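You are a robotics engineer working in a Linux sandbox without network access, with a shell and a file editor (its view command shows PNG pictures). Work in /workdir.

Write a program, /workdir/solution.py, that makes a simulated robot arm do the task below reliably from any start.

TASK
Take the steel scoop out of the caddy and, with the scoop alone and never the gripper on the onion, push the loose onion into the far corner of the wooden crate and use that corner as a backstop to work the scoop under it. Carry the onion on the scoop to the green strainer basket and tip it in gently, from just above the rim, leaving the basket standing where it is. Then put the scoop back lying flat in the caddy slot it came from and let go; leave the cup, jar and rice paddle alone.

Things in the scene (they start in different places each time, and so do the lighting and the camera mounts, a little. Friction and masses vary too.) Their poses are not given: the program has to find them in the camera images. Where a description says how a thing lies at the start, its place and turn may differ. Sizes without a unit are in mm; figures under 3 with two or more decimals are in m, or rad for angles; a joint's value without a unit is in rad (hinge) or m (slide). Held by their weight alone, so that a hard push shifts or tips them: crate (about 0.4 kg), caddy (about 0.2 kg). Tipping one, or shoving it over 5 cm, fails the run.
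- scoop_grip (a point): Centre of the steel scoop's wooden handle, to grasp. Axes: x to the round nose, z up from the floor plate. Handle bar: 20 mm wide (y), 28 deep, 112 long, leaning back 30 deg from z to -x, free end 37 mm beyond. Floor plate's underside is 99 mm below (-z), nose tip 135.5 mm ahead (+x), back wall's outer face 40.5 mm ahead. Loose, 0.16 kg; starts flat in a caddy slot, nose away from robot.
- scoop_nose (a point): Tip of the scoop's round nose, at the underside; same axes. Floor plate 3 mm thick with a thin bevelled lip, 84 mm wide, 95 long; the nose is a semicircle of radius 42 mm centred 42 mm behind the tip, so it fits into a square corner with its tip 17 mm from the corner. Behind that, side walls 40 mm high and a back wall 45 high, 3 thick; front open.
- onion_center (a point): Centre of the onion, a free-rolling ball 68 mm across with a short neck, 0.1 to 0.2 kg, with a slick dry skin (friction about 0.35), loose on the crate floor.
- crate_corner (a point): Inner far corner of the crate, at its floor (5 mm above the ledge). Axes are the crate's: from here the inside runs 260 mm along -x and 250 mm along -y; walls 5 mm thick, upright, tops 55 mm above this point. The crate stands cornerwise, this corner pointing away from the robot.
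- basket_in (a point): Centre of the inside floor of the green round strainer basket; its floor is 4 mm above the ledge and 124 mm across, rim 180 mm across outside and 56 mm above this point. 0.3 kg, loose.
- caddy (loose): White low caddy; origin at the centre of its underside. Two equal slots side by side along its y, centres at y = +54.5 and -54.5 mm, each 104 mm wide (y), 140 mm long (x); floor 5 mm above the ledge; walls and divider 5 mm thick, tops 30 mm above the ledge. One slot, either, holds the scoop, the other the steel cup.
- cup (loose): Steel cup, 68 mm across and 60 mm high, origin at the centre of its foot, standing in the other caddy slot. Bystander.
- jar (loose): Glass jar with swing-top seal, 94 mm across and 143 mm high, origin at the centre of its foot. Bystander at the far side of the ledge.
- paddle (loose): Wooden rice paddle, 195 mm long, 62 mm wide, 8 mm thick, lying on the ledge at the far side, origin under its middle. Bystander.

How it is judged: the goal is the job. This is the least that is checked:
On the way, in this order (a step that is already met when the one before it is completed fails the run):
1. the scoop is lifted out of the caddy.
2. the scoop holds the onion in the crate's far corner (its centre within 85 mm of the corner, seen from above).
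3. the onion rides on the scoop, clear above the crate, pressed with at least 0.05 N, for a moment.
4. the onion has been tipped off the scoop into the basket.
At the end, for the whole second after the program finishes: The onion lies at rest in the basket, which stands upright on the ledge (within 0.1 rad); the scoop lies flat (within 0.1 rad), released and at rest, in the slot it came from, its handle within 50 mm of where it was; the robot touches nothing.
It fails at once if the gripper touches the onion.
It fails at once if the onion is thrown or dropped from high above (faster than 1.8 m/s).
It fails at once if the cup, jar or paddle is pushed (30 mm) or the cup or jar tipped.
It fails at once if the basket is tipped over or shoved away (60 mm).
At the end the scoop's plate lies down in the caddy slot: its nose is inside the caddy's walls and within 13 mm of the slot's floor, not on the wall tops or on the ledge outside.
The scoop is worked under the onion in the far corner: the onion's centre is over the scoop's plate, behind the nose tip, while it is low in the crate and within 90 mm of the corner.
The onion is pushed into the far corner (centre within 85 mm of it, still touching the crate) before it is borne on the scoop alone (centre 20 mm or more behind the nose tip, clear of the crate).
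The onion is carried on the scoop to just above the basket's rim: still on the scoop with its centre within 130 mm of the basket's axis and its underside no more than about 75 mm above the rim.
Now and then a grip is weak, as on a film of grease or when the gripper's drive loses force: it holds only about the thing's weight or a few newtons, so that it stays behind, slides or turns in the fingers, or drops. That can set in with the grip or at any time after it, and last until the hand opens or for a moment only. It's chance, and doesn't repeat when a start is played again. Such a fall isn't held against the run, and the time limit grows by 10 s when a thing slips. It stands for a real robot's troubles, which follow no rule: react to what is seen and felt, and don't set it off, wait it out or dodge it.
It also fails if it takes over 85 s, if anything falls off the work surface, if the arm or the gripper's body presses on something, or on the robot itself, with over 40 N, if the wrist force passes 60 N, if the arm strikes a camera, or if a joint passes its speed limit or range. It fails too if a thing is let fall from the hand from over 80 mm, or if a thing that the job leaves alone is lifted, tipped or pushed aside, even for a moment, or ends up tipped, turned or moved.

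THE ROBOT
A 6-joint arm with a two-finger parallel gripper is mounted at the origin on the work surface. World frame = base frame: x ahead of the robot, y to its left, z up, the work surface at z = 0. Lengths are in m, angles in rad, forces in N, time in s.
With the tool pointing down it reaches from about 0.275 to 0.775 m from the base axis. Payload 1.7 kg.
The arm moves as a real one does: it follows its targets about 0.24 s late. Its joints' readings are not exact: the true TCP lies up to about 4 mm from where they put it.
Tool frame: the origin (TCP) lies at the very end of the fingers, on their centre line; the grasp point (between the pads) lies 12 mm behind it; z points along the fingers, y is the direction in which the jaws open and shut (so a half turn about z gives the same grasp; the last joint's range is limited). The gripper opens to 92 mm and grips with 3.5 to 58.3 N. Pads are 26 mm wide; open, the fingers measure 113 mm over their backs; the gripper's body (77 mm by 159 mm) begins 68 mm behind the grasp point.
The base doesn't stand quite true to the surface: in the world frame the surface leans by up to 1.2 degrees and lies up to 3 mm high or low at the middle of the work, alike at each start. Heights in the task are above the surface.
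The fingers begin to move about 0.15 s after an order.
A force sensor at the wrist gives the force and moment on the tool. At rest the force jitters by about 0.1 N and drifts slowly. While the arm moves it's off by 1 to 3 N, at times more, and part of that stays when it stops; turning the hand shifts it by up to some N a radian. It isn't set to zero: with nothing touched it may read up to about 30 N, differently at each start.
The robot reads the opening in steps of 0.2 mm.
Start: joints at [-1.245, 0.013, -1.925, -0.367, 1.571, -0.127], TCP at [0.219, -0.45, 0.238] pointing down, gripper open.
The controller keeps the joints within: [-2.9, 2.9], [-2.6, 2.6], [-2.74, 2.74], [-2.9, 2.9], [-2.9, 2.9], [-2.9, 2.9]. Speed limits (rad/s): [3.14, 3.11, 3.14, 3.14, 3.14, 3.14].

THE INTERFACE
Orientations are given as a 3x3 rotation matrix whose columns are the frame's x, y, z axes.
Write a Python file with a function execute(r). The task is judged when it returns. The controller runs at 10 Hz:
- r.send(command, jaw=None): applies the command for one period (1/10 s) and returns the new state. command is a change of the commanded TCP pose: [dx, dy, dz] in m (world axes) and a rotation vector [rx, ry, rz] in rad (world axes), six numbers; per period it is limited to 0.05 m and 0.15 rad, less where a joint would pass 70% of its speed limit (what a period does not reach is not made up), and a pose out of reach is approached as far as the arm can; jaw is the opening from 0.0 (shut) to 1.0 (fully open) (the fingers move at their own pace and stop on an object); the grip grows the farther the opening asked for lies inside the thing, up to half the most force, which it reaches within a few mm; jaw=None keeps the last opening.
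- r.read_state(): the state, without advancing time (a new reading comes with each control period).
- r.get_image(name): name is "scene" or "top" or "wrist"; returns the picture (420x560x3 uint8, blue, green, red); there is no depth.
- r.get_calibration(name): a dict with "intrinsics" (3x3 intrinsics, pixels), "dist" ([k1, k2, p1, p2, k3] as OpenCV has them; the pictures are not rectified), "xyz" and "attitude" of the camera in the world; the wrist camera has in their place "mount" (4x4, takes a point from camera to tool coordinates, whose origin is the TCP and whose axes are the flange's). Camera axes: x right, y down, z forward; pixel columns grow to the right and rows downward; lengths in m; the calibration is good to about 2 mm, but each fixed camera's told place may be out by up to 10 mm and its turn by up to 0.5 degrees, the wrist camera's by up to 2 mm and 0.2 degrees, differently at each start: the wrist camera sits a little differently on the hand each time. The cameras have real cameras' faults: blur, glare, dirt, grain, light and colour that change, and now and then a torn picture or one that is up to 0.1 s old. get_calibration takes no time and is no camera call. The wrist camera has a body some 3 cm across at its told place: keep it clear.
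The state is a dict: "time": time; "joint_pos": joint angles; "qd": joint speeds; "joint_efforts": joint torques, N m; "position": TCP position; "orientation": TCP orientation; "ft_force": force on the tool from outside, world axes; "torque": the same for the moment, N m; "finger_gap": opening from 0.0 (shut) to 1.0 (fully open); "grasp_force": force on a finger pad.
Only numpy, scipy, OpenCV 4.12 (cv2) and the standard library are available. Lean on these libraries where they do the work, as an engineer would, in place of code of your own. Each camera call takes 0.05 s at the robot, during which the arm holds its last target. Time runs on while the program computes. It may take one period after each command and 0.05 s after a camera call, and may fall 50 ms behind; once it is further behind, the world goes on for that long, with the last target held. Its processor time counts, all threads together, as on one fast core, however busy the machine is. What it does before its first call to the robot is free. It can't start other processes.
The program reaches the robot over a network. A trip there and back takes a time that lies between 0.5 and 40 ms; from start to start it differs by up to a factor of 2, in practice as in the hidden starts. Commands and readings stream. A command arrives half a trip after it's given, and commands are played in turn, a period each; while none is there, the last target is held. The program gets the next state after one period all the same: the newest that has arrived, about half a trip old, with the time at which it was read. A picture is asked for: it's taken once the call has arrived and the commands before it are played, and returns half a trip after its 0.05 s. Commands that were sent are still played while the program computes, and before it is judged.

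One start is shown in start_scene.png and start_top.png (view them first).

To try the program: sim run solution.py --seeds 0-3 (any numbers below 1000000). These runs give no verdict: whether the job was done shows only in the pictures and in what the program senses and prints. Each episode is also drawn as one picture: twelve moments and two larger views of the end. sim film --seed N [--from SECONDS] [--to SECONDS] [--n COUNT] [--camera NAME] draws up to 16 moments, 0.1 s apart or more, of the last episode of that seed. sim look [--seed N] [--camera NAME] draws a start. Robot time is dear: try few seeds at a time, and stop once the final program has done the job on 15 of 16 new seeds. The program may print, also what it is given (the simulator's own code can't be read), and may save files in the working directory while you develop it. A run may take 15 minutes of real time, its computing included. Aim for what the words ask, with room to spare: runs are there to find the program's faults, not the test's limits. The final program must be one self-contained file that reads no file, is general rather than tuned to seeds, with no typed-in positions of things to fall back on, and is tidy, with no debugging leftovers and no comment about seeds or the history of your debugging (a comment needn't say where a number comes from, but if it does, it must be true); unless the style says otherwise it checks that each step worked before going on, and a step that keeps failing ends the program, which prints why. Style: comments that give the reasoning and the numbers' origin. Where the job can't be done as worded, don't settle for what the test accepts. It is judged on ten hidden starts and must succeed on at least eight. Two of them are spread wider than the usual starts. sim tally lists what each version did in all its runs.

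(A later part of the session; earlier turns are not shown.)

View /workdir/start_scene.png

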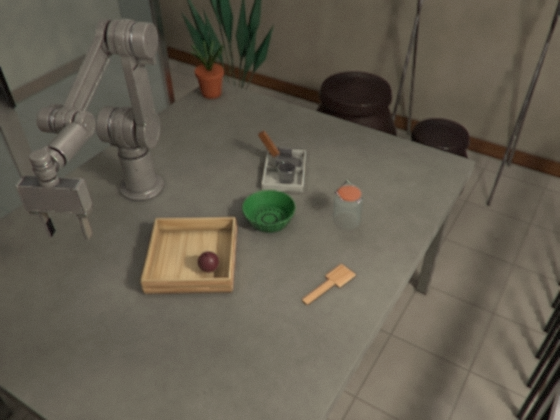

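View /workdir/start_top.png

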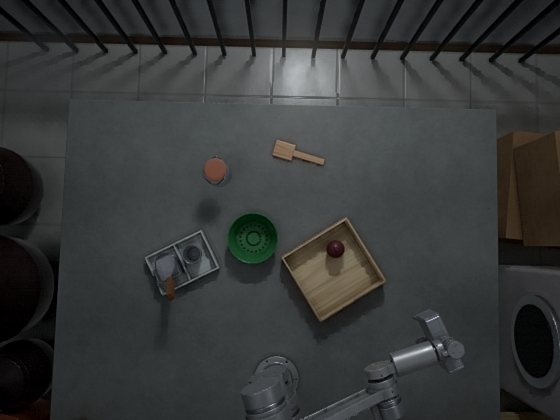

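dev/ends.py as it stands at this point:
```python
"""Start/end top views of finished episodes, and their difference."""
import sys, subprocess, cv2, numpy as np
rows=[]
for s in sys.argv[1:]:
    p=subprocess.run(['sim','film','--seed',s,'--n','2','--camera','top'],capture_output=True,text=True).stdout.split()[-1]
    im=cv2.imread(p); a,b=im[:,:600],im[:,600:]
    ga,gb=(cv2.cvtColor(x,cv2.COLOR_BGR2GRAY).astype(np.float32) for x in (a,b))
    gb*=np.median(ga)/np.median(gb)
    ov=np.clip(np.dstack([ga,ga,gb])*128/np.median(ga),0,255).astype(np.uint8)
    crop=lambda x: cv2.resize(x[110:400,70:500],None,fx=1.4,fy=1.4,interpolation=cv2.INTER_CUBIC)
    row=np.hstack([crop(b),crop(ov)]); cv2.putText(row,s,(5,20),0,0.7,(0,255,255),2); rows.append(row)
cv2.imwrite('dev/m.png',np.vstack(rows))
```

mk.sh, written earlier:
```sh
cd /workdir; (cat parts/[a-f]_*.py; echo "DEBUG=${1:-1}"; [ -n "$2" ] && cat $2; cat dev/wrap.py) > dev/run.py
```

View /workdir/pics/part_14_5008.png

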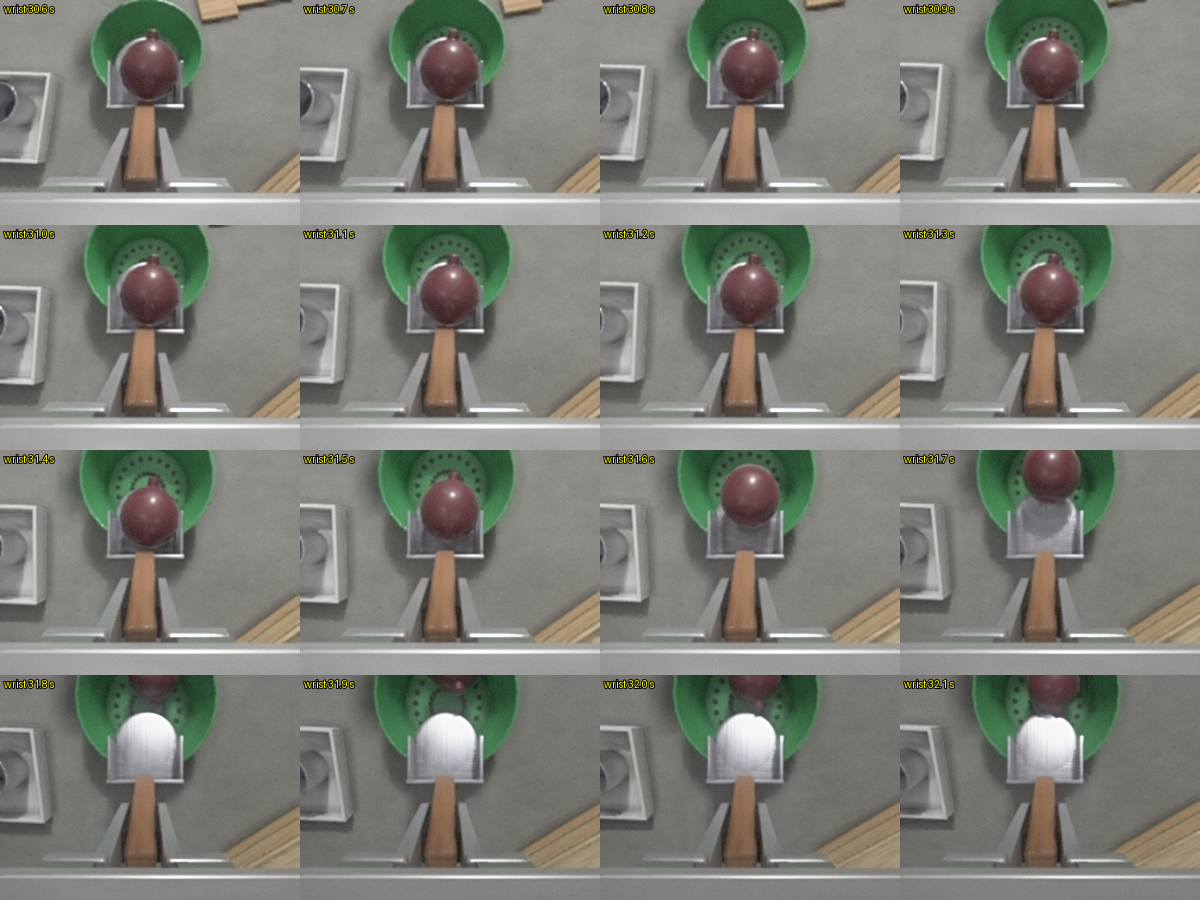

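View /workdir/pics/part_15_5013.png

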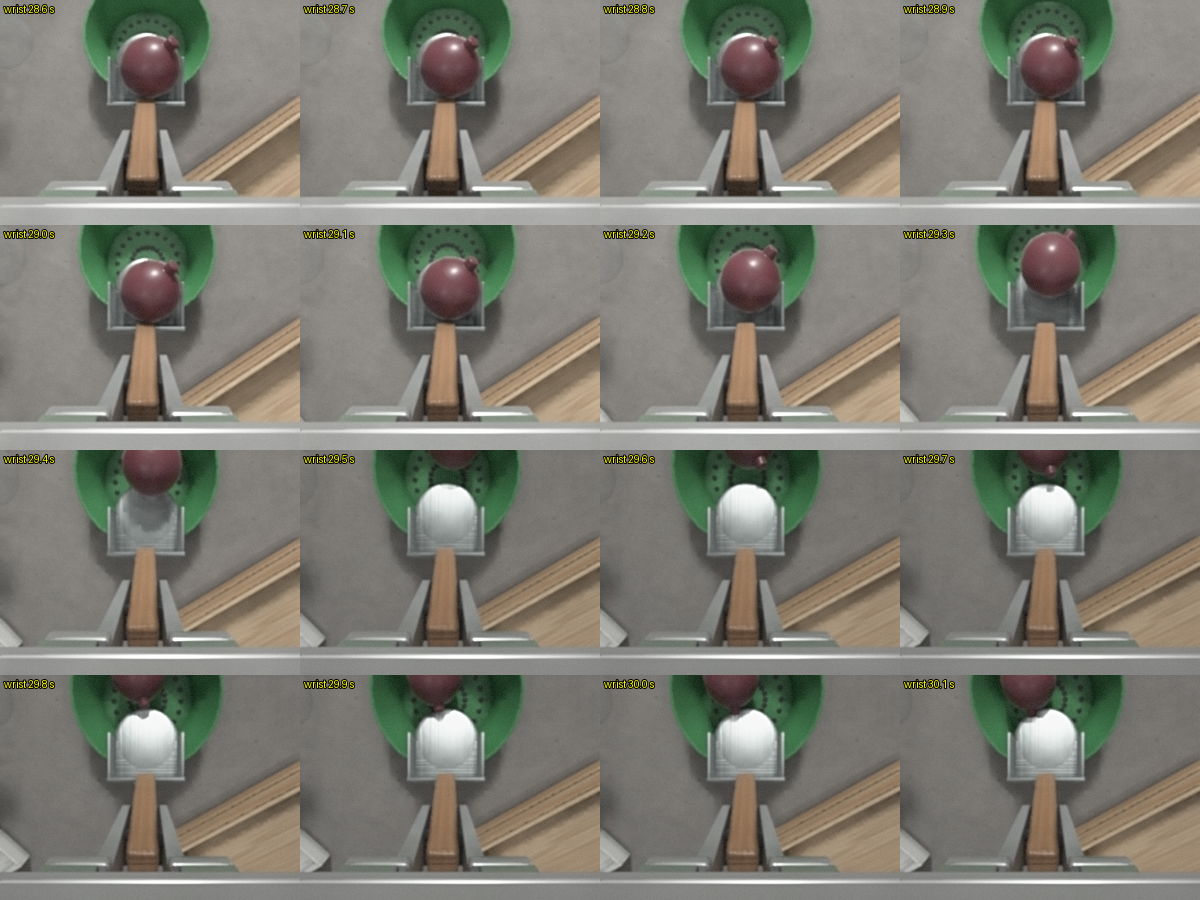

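```bash
cd /workdir && cat > dev/pours.py <<'E'
"""Strips of wrist frames round the pour: seed:time_said_in_basket ..."""
import sys, subprocess, cv2, numpy as np
rows=[]
for a in sys.argv[1:]:
    s,t=a.split(':'); t=float(t)
    p=subprocess.run(['sim','film','--seed',s,'--from','%.1f'%(t-1.5),'--to','%.1f'%t,'--n','16','--camera','wrist'],capture_output=True,text=True).stdout.split()[-1]
    im=cv2.imread(p); fr=[im[225*(i//4):225*(i//4)+140,300*(i%4)+95:300*(i%4)+205] for i in range(16)]
    row=np.hstack(fr); cv2.putText(row,a,(2,135),0,0.5,(0,255,255),1); rows.append(row)
cv2.imwrite('dev/m.png',np.vstack(rows))
E
python3 dev/pours.py 5008:32.4 5009:32.0 5010:30.7 5011:32.7 5012:31.0 5013:30.1 5014:30.7 5015:31.1; cat dev/hook.py; cat dev/spec.json
```

View /workdir/dev/m.png

View /workdir/pics/film_14_7.png

```text
# development only: emulate a slip by overriding the jaw command. spec: trigger text, delay (periods), gap, periods (None = until opened)
import json as _js
_SPEC=_js.load(open('/workdir/dev/spec.json')); _st=dict(armed=None,n=0,done=False,last=1.0)
_say=Job.say
def _say2(self,t):
    _say(self,t)
    if _SPEC['on'] in t and _st['armed'] is None: _st['armed']=len(self.arm.robot.log)+_SPEC['delay']
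Job.say=_say2
def _HOOK(p,jaw):
    if jaw is not None: _st['last']=jaw
    if _st['done'] or _st['armed'] is None or len(p.log)<_st['armed']: return jaw
    if _st['n']==0: print('HOOK at',p.log[-1][0]['time'])
    _st['n']+=1
    if _st['last']>0.3 or _st['n']>_SPEC['periods']:
        _st['done']=True; return _st['last']
    return _SPEC['gap']/0.092
{"on":"onion is in the basket","delay":14,"gap":0.02,"periods":1000}
```

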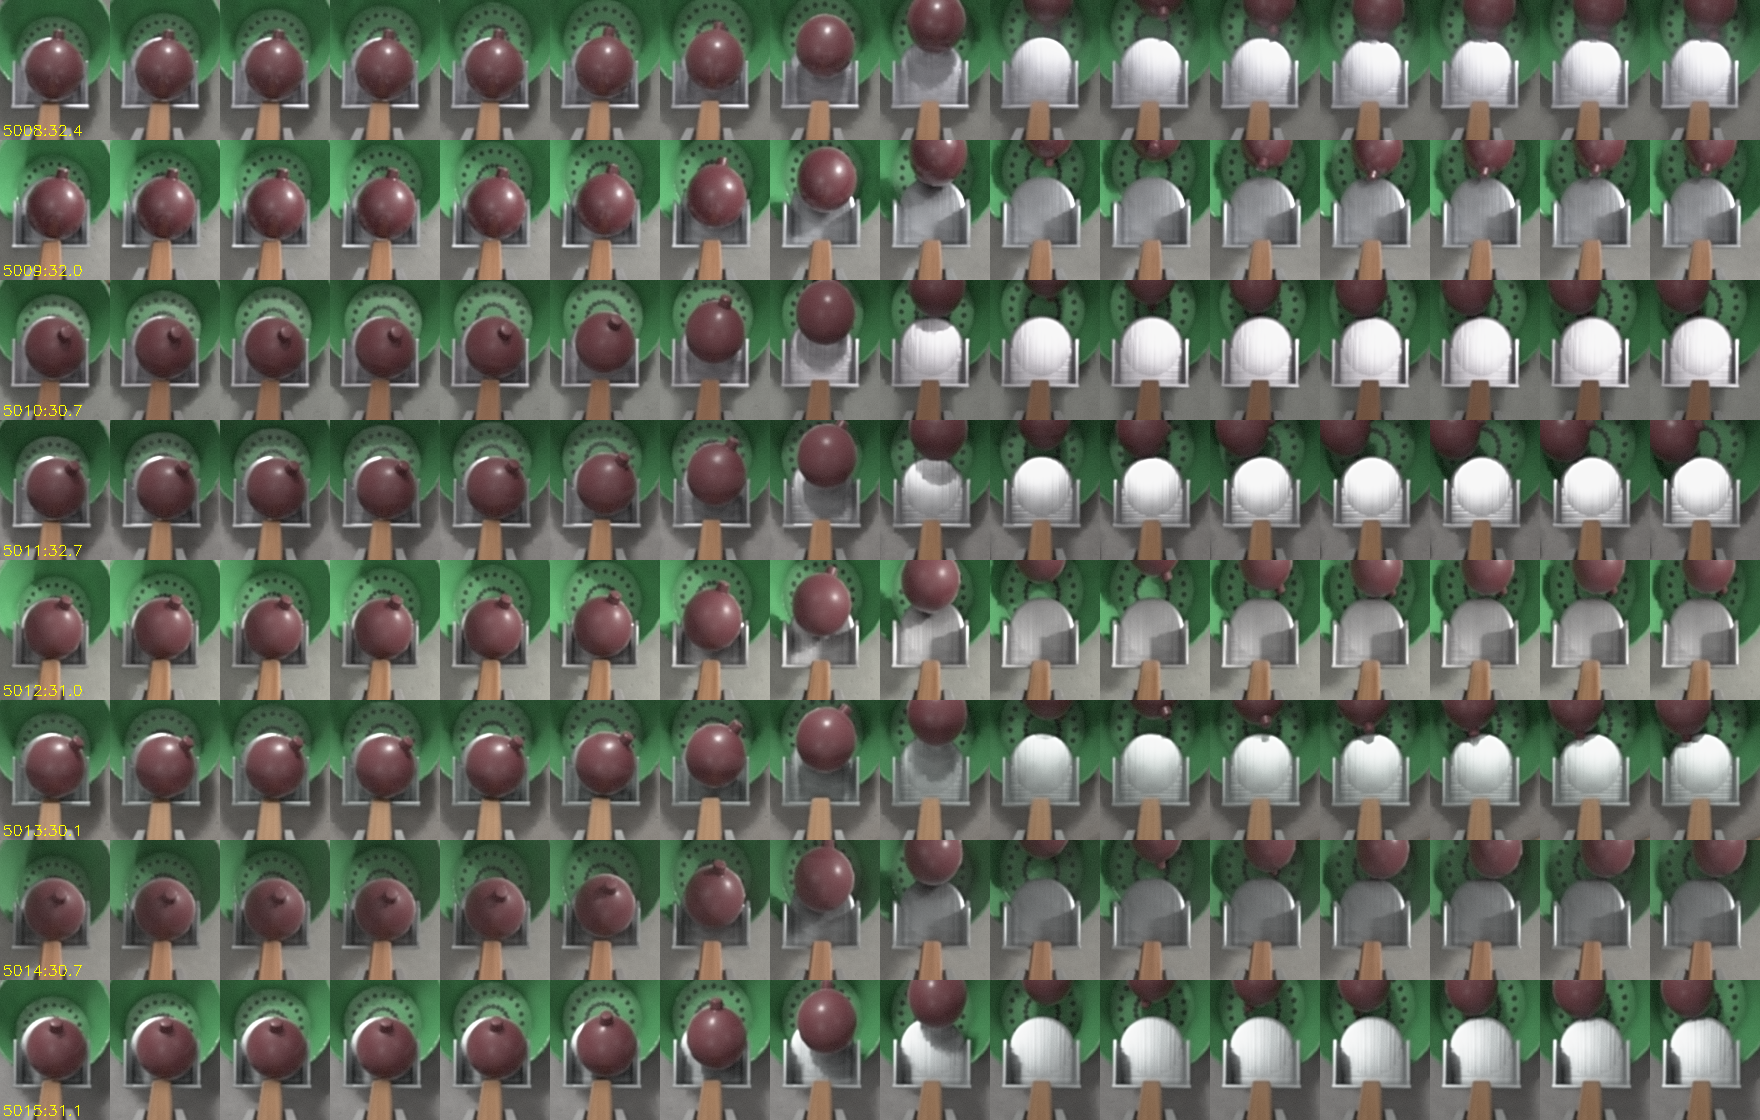

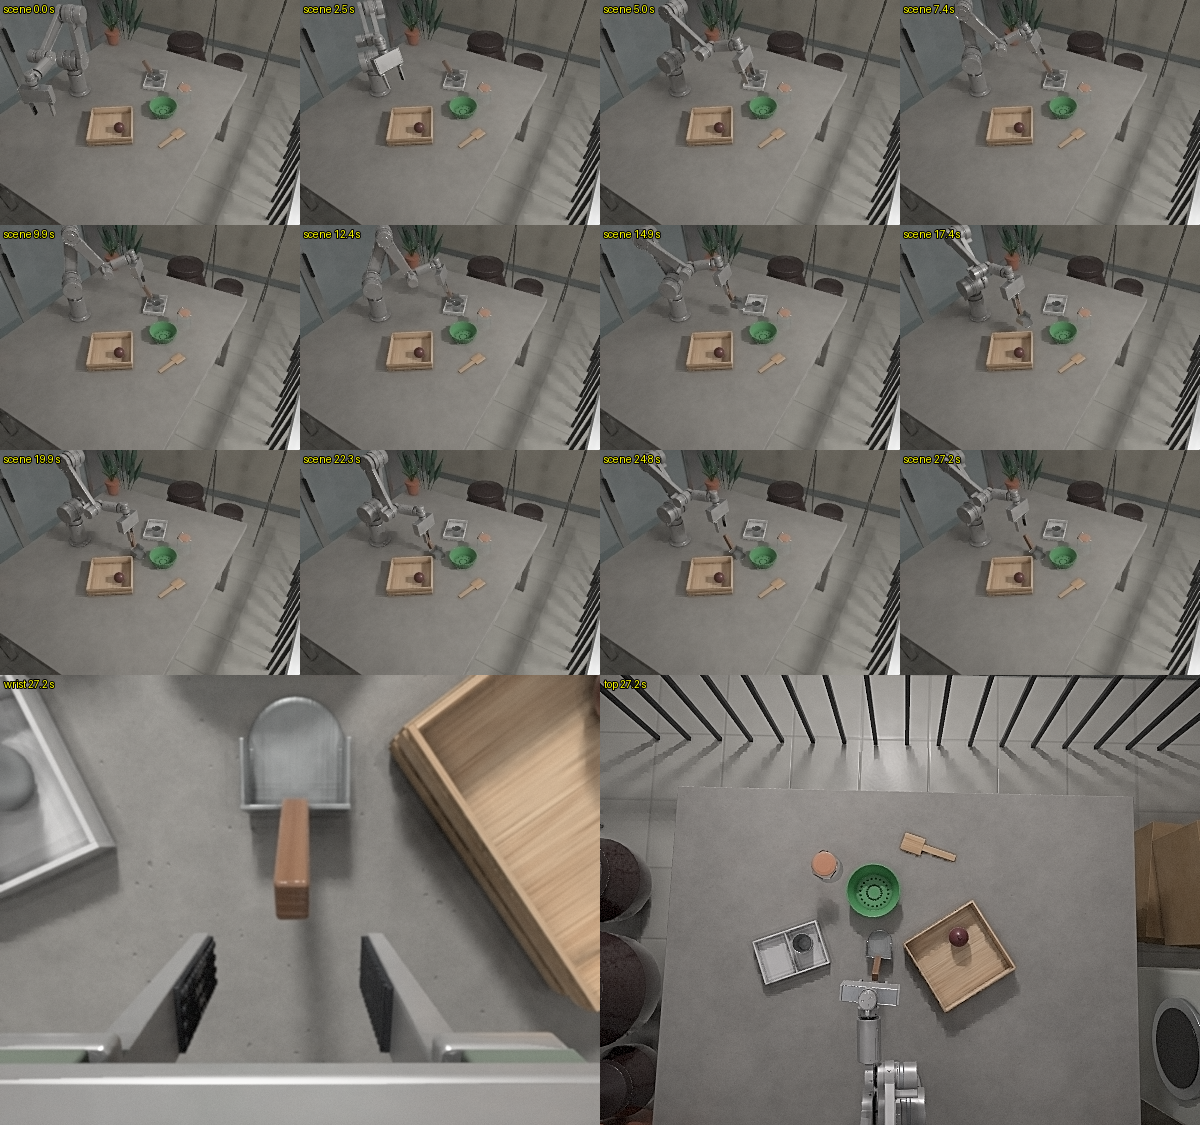

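```bash
cd /workdir && cat dev/mk.sh; cat dev/lib.py | head -40; ls -lt --time-style=full-iso dev/logs | awk '{print $7,$9}'; ls -lt --time-style=full-iso pics/film* | awk '{print $7,$9}' | sed -n 17,50p
```

```text
cd /workdir; (cat parts/[a-f]_*.py; echo "DEBUG=${1:-1}"; [ -n "$2" ] && cat $2; cat dev/wrap.py) > dev/run.py
import glob,pickle,time,os
exec(''.join(open(f).read() for f in sorted(glob.glob('parts/[a-f]_*.py')))); DEBUG=0
np.set_printoptions(precision=4,suppress=True,linewidth=200)
class FakeArm:
    def __init__(s,st): s.state=st
    tool=Arm.tool; gap=Arm.gap
def mkview(cal,shot):
    n,im,s=shot;T=pose(s['position']);T[:3,:3]=s['orientation']
    if n!='wrist':
        C=pose(cal[n]['xyz']);C[:3,:3]=cal[n]['attitude'];return View(im,cal[n],C)
    return View(im,cal[n],T@cal[n]['mount'],gripper_boxes(T,s['finger_gap']*.092))
def overlay(im,v,X,o=None,k=2,col=(0,255,0)):
    o=o or SCOOP
    if k: im=cv2.resize(im,None,fx=k,fy=k)
    k=k or 2
    P=apply(X,o.points);s=v.sees(P,[(X@B,h) for B,h in o.boxes])
    for p in v.project(P[s]): cv2.circle(im,tuple(((p+.5)*k-.5).round().astype(int)),1,col,-1)
    return im
def tile(ims,n):
    ims=list(ims)
    while len(ims)%n: ims.append(ims[0]*0)
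    cv2.imwrite('dev/m.png',np.vstack([np.hstack(ims[i:i+n]) for i in range(0,len(ims),n)]))
 
07:41:39.454698050 47399_21299.pkl
07:40:57.066696262 45040_21257.pkl
07:39:46.882693302 44043_21186.pkl
07:39:15.534691979 43357_21155.pkl
07:38:45.062690694 47472_21125.pkl
07:38:14.742689415 45580_21094.pkl
07:37:44.302688131 44992_21064.pkl
07:34:03.990678839 43845_20843.pkl
07:33:31.734677479 47927_20811.pkl
07:32:54.726675918 47930_20774.pkl
07:32:26.014674707 44081_20745.pkl
07:21:39.718647447 45381_20099.pkl
07:20:41.742645002 47466_20041.pkl
07:19:49.586642802 45037_19989.pkl
07:14:34.646629518 46780_19674.pkl
07:14:14.382628663 43255_19654.pkl
07:12:52.390625205 43255_19572.pkl
07:06:44.418609685 47343_19204.pkl
07:06:40.466609518 44832_19200.pkl
07:06:13.302608372 43449_19173.pkl
07:06:11.254608286 46290_19171.pkl
07:06:10.274608245 43786_19170.pkl
07:06:09.966608232 44929_19169.pkl
07:05:11.494605765 44226_19111.pkl
06:59:26.446591212 44226_18766.pkl
07:41:41.418258073 pics/film_30_167.png
07:40:59.105249549 pics/film_29_130.png
07:39:48.703104123 pics/film_28_131.png
07:39:17.466192881 pics/film_27_115.png
07:38:46.940115587 pics/film_26_163.png
07:38:16.679164153 pics/film_25_148.png
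07:37:46.252089210 pics/film_24_157.png
07:34:06.050622259 pics/film_23_135.png
07:33:33.524774705 pics/film_22_143.png
07:32:56.656213855 pics/film_21_142.png
07:32:27.829627056 pics/film_20_122.png
07:21:41.902810134 pics/film_19_12.png
07:20:44.210725099 pics/film_18_10.png
07:19:51.592019763 pics/film_17_9.png
07:14:36.634254138 pics/film_16_8.png
07:14:16.325859303 pics/film_15_7.png
07:12:54.445255687 pics/film_14_7.png
07:06:49.602219001 pics/film_13_6.png
07:06:49.536318374 pics/film_13_5.png
07:06:47.995352052 pics/film_13_4.png
07:06:47.804360455 pics/film_13_3.png
07:06:47.801525233 pics/film_13_2.png
07:06:47.707571536 pics/film_13_1.png
07:05:14.058294883 pics/film_7_11.png
06:59:28.340893177 pics/film_6_11.png
06:49:31.815903379 pics/film_5_11.png
06:49:20.759373561 pics/film_4_9.png
06:49:20.746139631 pics/film_4_8.png
06:49:09.096042839 pics/film_2_1.png
06:45:53.228522313 pics/film_1_1.png
```

```bash
cd /workdir && cat > dev/pourlog.py <<'E'
exec(open('dev/lib.py').read())
import sys
for name,f in [('11:27','44226_19111'),('9:18','45037_19989'),('130:24','45040_21257'),('167:55','47399_21299'),('122','44081_20745'),('142','47930_20774'),('143','47927_20811'),('135','43845_20843')]:
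    cal,log,shots=pickle.load(open(f'dev/logs/{f}.pkl','rb'))
    S=[l[0] for l in log]; T=[]
    for s in S:
        X=pose(s['position']);X[:3,:3]=s['orientation'];T.append(X)
    i0=next(i for i,s in enumerate(S) if s['grasp_force']>20)
    lean=np.arccos(-T[i0][2,2]); lean=deg(5*round(np.degrees(lean)/5))
    sc=[X@np.linalg.inv(grasp(lean)) for X in T]
    z0=apply(sc[i0],NOSE)[2]-0.001      # basket floor, if the ledge were level
    p=np.array([np.degrees(pitch_of(X)) for X in sc]); n=np.array([apply(X,NOSE) for X in sc])
    cand=[i for i in range(i0+20,len(S)) if p[i]>22 and p[i-18:i].min()<-3 and n[i,2]-z0>0.02 and S[i]['grasp_force']>20]
    if not cand: print(name,'none');continue
    k=cand[0]; print(name,'lean',np.degrees(lean),'t',S[k]['time'])
    r=range(k-13,k+4)
    print('  pitch',np.round(p[list(r)]).astype(int));print('  nose ',np.round(1000*(n[list(r),2]-z0)).astype(int))
    print('  Fz   ',np.round([S[i]['ft_force'][2]-S[k+3]['ft_force'][2] for i in r],1))
    print('  My   ',np.round([100*((S[i]['torque']-S[k+3]['torque'])@sc[i][:3,1]) for i in r],0))
E
OMP_NUM_THREADS=1 python3 dev/pourlog.py
```

```text
11:27 lean 14.999999999999998 t 29.8917
  pitch [-5 -4 -2 -1  1  4  6  9 12 15 18 20 22 23 23 24 24]
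  nose  [89 83 77 71 67 64 61 60 56 52 49 46 44 43 40 39 38]
  Fz    [-1.2 -1.8 -1.1 -1.6 -2.1 -1.8 -2.4 -1.9 -2.1  1.1 -0.4 -0.8  0.5  0.4  0.7  0.1  0. ]
  My    [80. 79. 75. 74. 70. 64. 63. 53. 49. 10. 14. 12.  4.  2.  4.  3.  0.]
9:18 lean 14.999999999999998 t 40.5583
  pitch [-7 -5 -3 -2 -1  1  4  7 10 13 16 18 21 22 23 24 24]
  nose  [95 85 78 73 69 64 60 58 56 51 47 45 42 40 38 37 36]
  Fz    [-1.1 -1.5 -1.  -2.6 -1.5 -2.2 -2.  -0.2 -1.5 -0.7  1.   0.1  0.2 -0.7 -0.4  0.   0. ]
  My    [91. 83. 78. 80. 75. 69. 64. 58. 51. 49.  9.  9.  6.  3.  1.  3.  0.]
130:24 lean 0.0 t 40.8667
  pitch [-7 -5 -3 -2 -1  1  4  7 10 13 16 18 21 22 23 24 24]
  nose  [97 88 81 76 73 70 66 63 58 54 51 47 44 42 40 39 39]
  Fz    [-1.8 -1.3 -1.5 -1.1 -1.5 -0.4 -0.6 -1.3 -2.  -1.6 -0.5 -0.4  0.1 -1.  -0.6 -0.4  0. ]
  My    [69. 60. 58. 59. 56. 51. 48. 42. 39. 36. 16.  8.  5.  5. -1.  2.  0.]
167:55 lean 14.999999999999998 t 40.2
  pitch [-7 -5 -3 -2  0  2  4  7 10 13 16 18 21 22 23 24 24]
  nose  [91 83 77 72 67 64 61 57 56 53 50 46 44 41 40 39 38]
  Fz    [-0.7 -1.4  0.1 -0.9 -1.7 -1.2 -3.7 -2.1 -0.3 -1.2  0.3  1.3  0.7  1.4  0.8  0.5  0. ]
  My    [79. 70. 65. 65. 65. 59. 55. 48. 42. 38. 16.  7.  1. -0. -1.  0.  0.]
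122 lean 14.999999999999998 t 30.025
  pitch [-7 -5 -3 -2  0  2  4  7 10 13 16 18 21 22 23 24 24]
  nose  [91 82 76 71 67 64 60 57 56 53 50 47 44 42 40 39 38]
  Fz    [-2.2 -0.7 -0.9 -1.6 -2.  -1.4 -1.6 -1.3 -0.2 -0.6 -0.1  0.5 -0.6 -0.2 -0.3 -0.5  0. ]
  My    [82. 70. 67. 67. 65. 60. 55. 51. 43. 41. 14. 10.  4. -1. -2. -0.  0.]
142 lean 14.999999999999998 t 30.6167
  pitch [-7 -5 -3 -2 -1  1  4  7 10 13 16 18 21 22 23 24 24]
  nose  [98 88 81 77 73 69 65 63 59 55 51 48 45 43 42 40 40]
  Fz    [-1.3 -1.7 -0.3 -1.7 -1.6 -1.5 -2.3 -0.2 -2.2 -1.2  0.6  0.1  1.3 -0.  -0.2 -0.   0. ]
  My    [75. 68. 64. 64. 61. 57. 53. 47. 43. 40. 16.  6.  4.  0. -4.  1.  0.]
143 lean 14.999999999999998 t 43.925
  pitch [-7 -5 -4 -2 -1  1  4  7  9 13 16 18 21 22 23 24 24]
  nose  [93 83 76 70 65 60 56 53 52 48 44 41 38 36 34 33 32]
  Fz    [-1.1 -1.7 -2.1 -1.9 -0.7 -2.1 -3.1 -1.7 -2.6 -1.1  0.3  0.5 -0.2 -0.3 -0.2  0.2  0. ]
  My    [95. 87. 82. 80. 78. 72. 66. 62. 51. 45. 19. 11.  7.  2. -3. -1.  0.]
135 lean 14.999999999999998 t 32.2083
  pitch [-7 -5 -3 -2  0  2  4  7 10 13 16 18 21 22 23 23 24]
  nose  [91 83 77 72 68 64 61 57 56 53 50 46 43 42 40 39 38]
  Fz    [-1.7 -1.7 -1.  -1.1 -1.2 -1.2 -1.  -1.6 -1.4 -1.9 -0.6 -0.4  1.3  0.5 -0.1  0.1  0. ]
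  My    [78. 69. 64. 67. 63. 59. 53. 47. 41. 36.  8.  8. -0.  1. -2. -1.  0.]
```

```bash
cd /workdir && python3 dev/ends.py 5008 5009 5010 5011; cp dev/m.png dev/m1.png; python3 dev/ends.py 5012 5013 5014 5015; cp dev/m.png dev/m2.png
python3 - <<'E'
import cv2,numpy as np,glob
fs=sorted(glob.glob('pics/film_38_50*.png'))+sorted(glob.glob('pics/film_46_50*.png'))
ims=[]
for f in fs:
    im=cv2.imread(f)[675:1000,70:530].copy(); cv2.putText(im,f[-8:-4],(5,22),0,.7,(0,255,255),2); ims.append(im)
cv2.imwrite('dev/m3.png',np.vstack([np.hstack(ims[i:i+4]) for i in range(0,16,4)]))
E
grep -n -i "debug\|seed\|open(\|TODO" solution.py; md5sum solution.py; sim tally | tail -1
```

View /workdir/dev/m1.png

View /workdir/dev/m2.png

View /workdir/dev/m3.png

```text
4be33223617ff7caf92e18c037b441c8  solution.py
version 14, solution.py as it stands: 16 runs, on seeds 5000-5015; peak wrist force 14 N, highest fall 77 mm, largest shift of a thing to be left alone 18 mm
```

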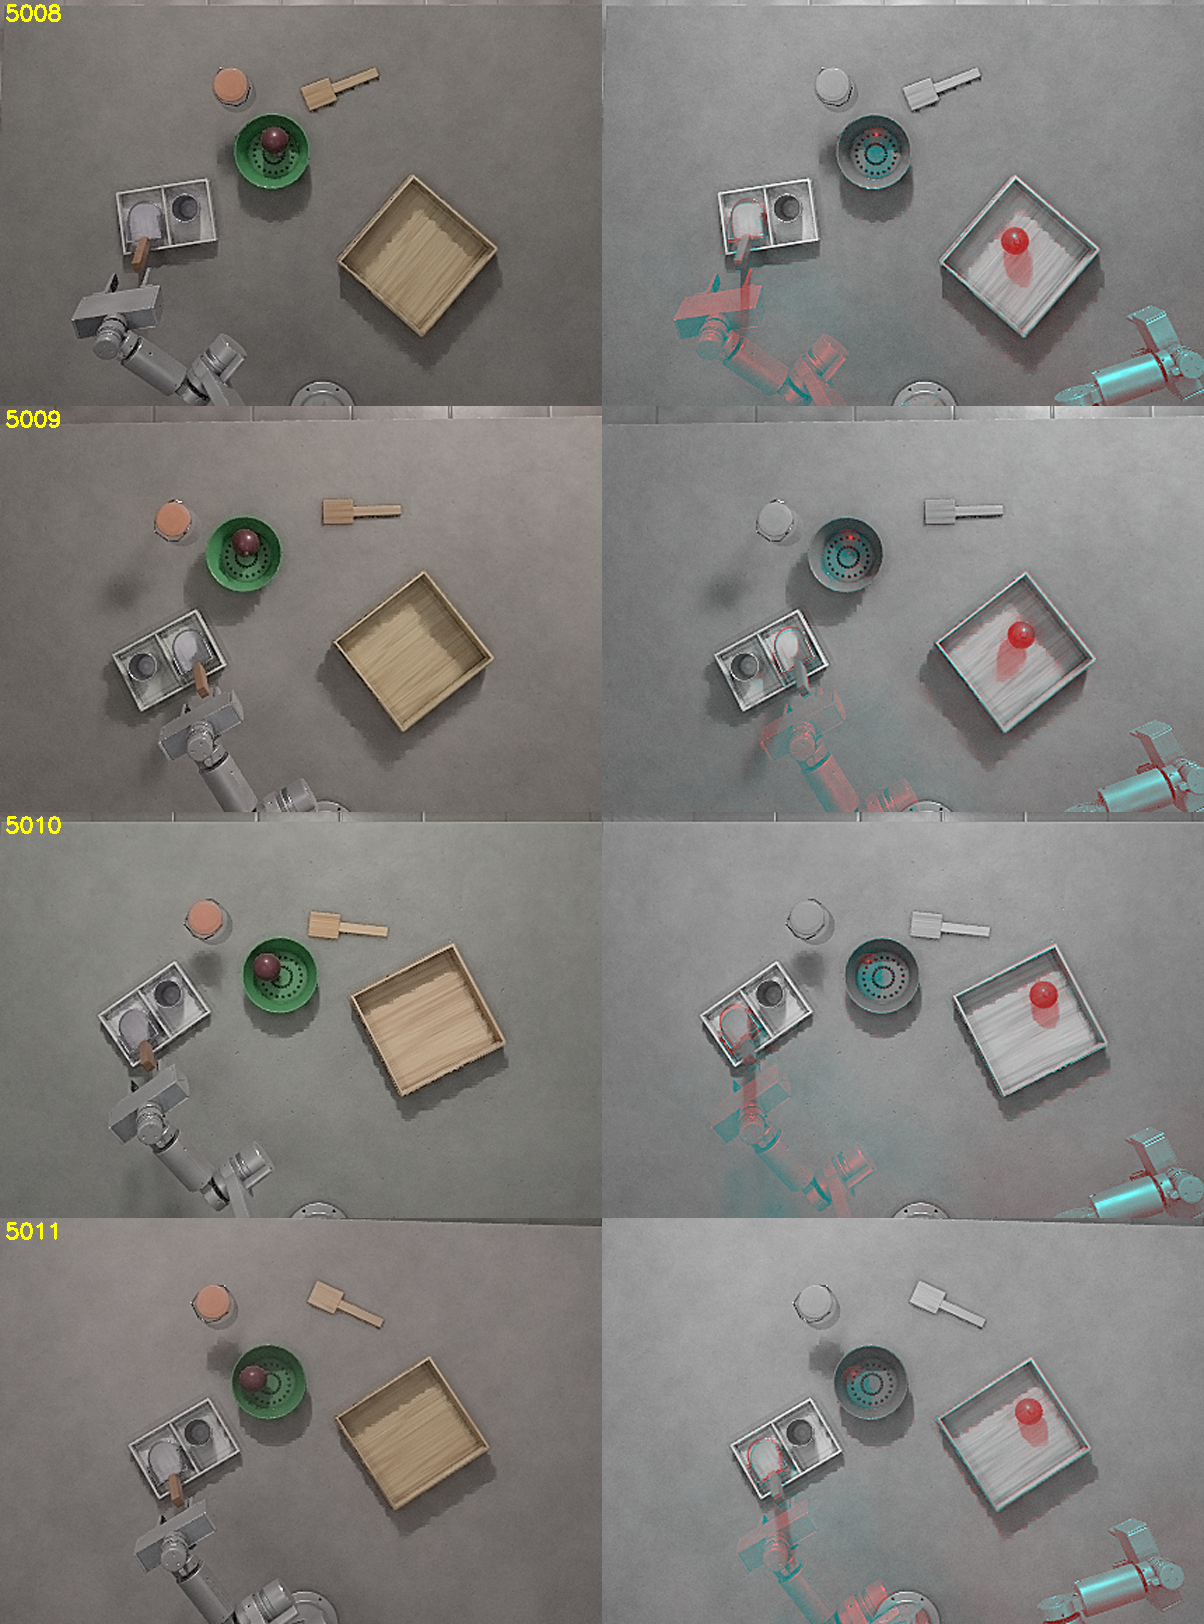

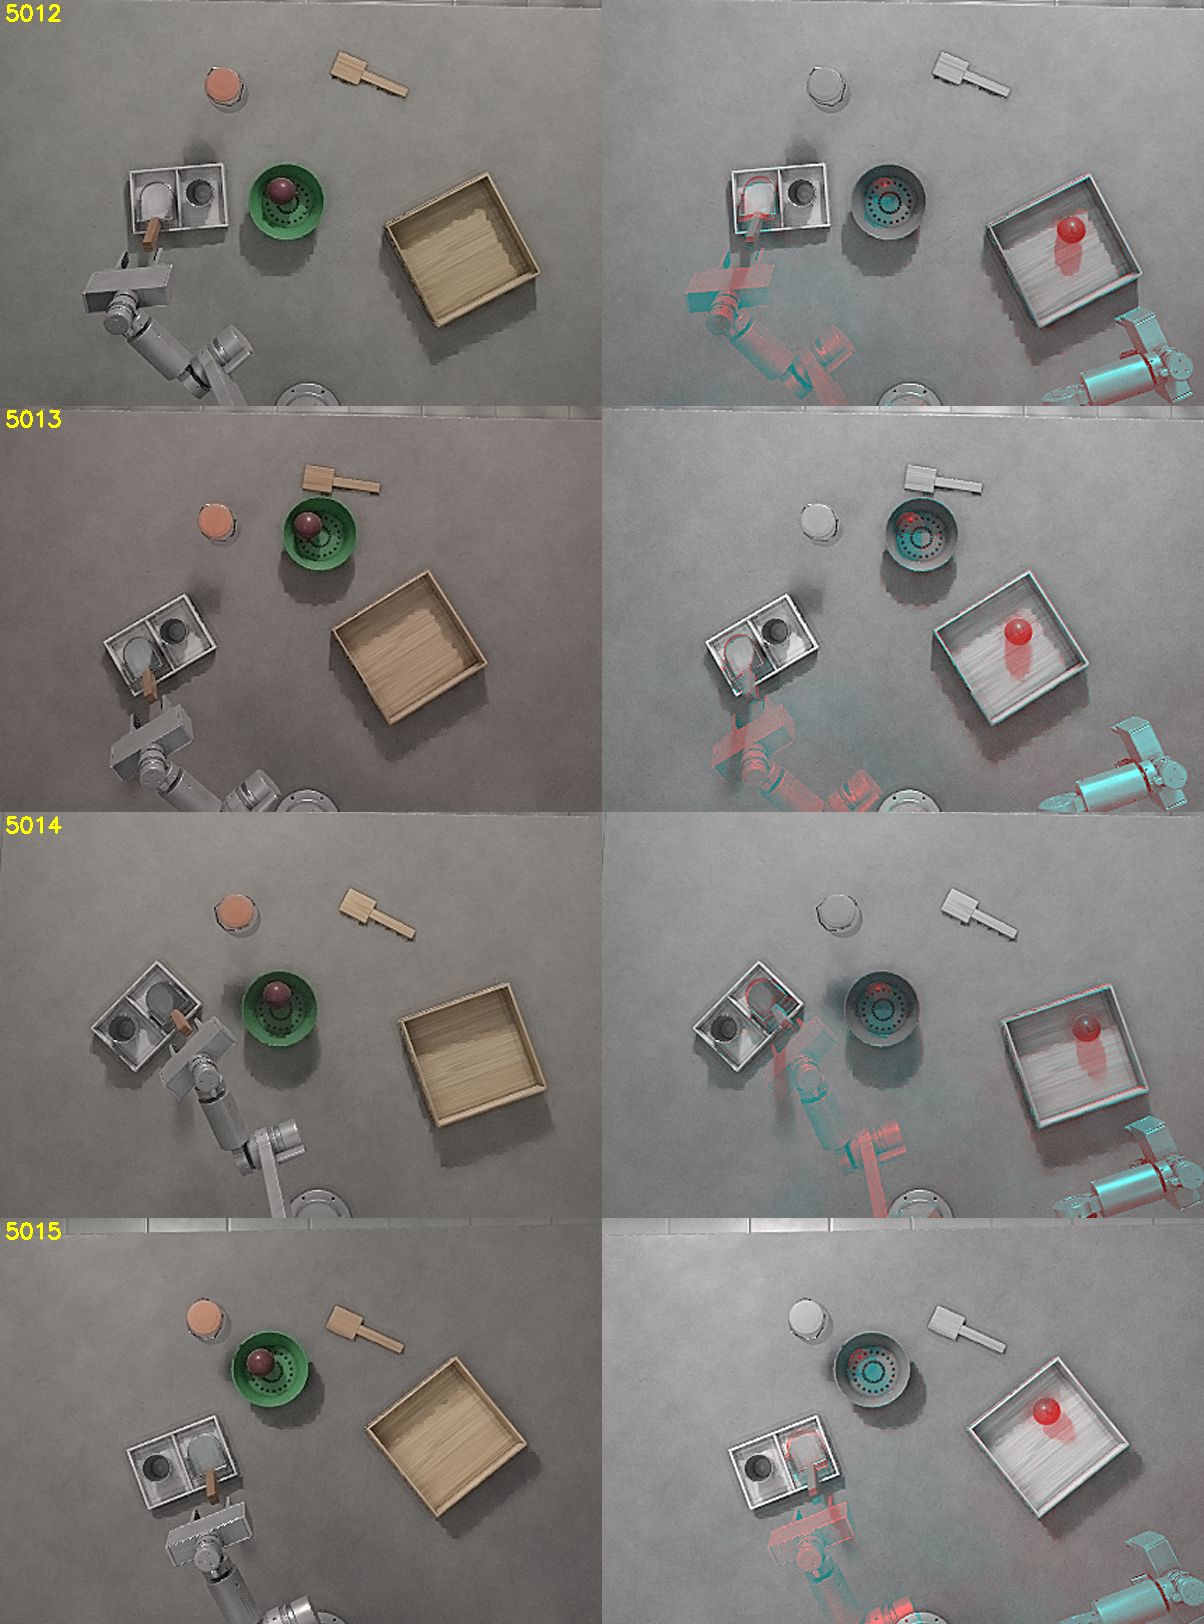

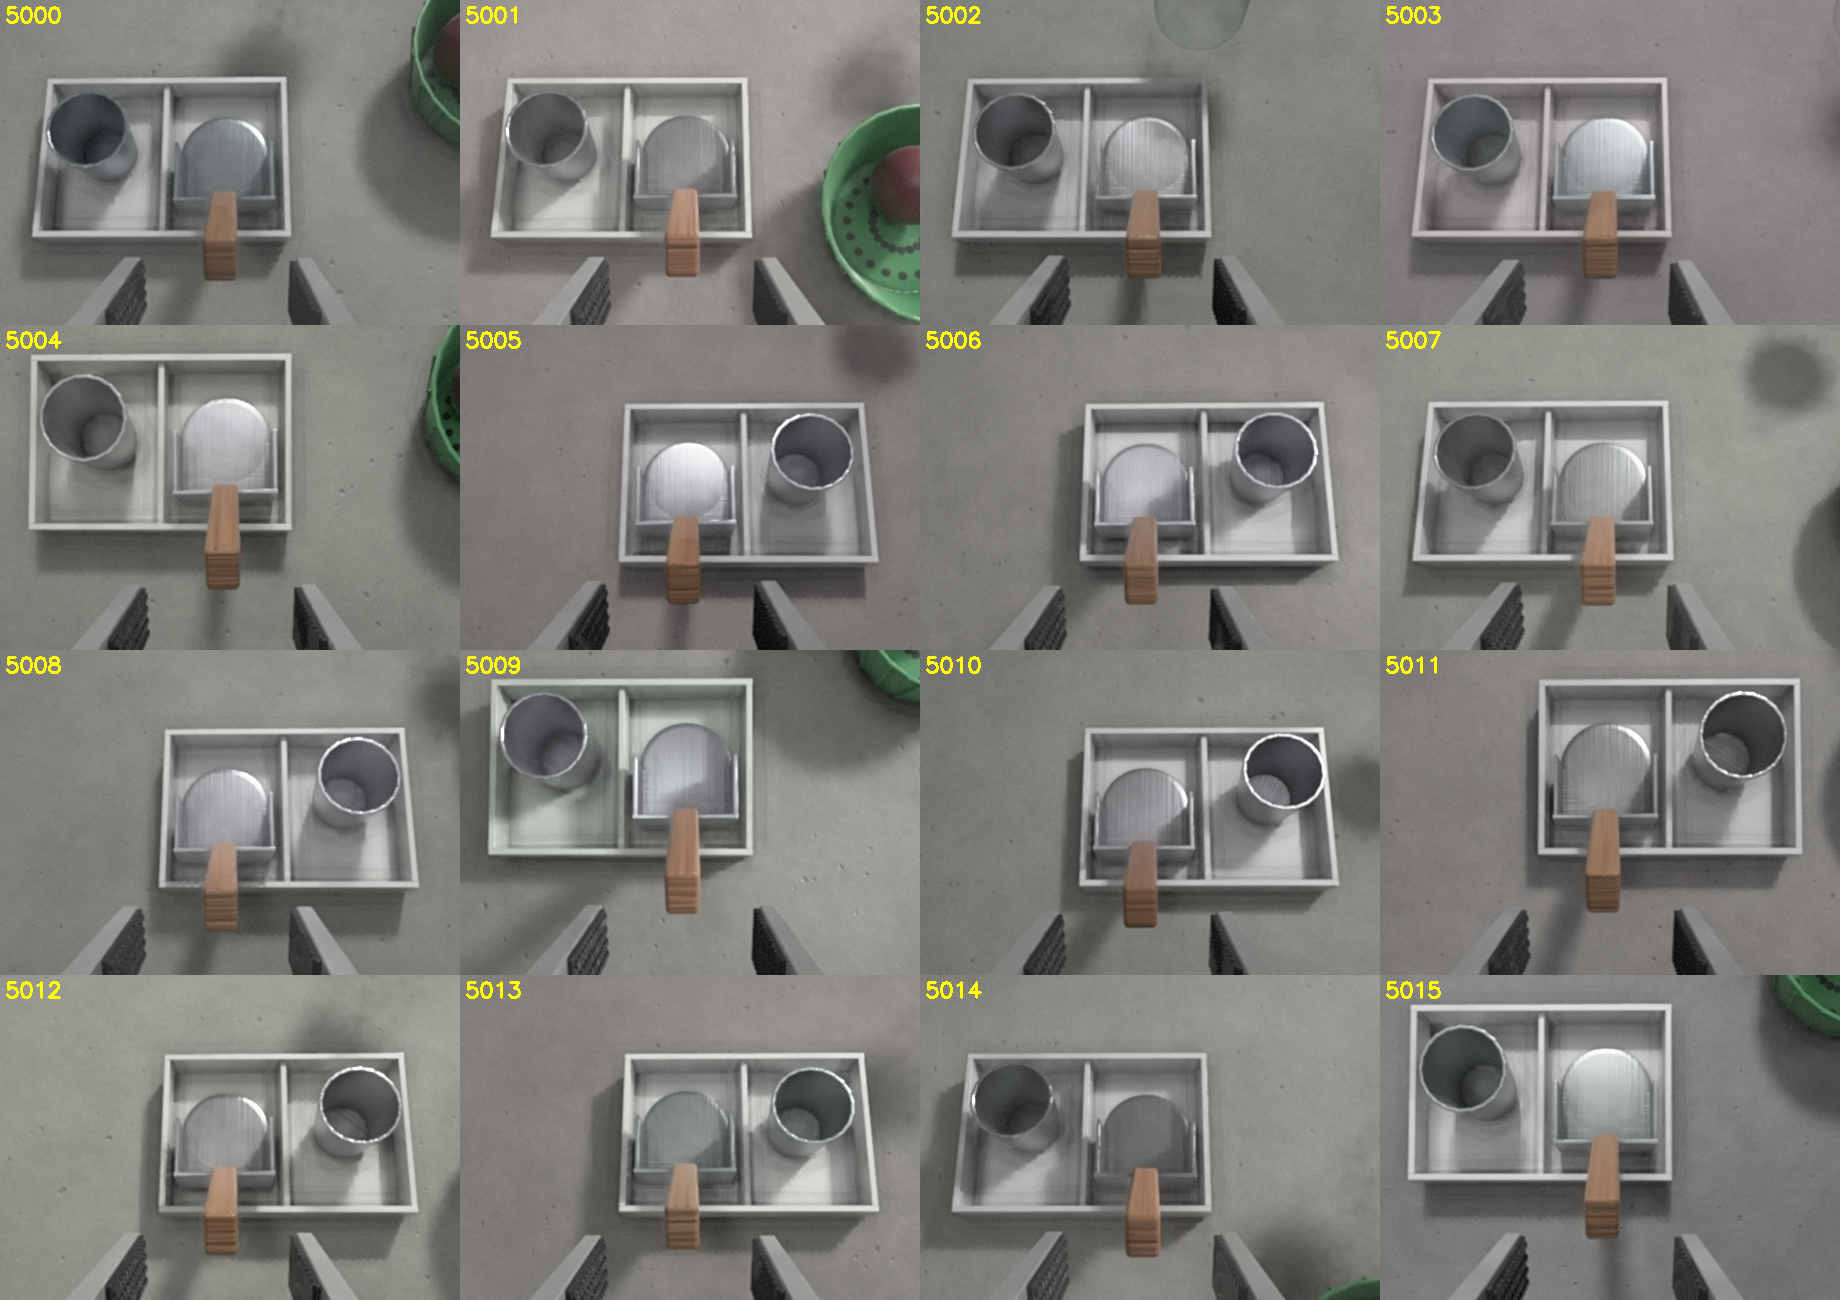

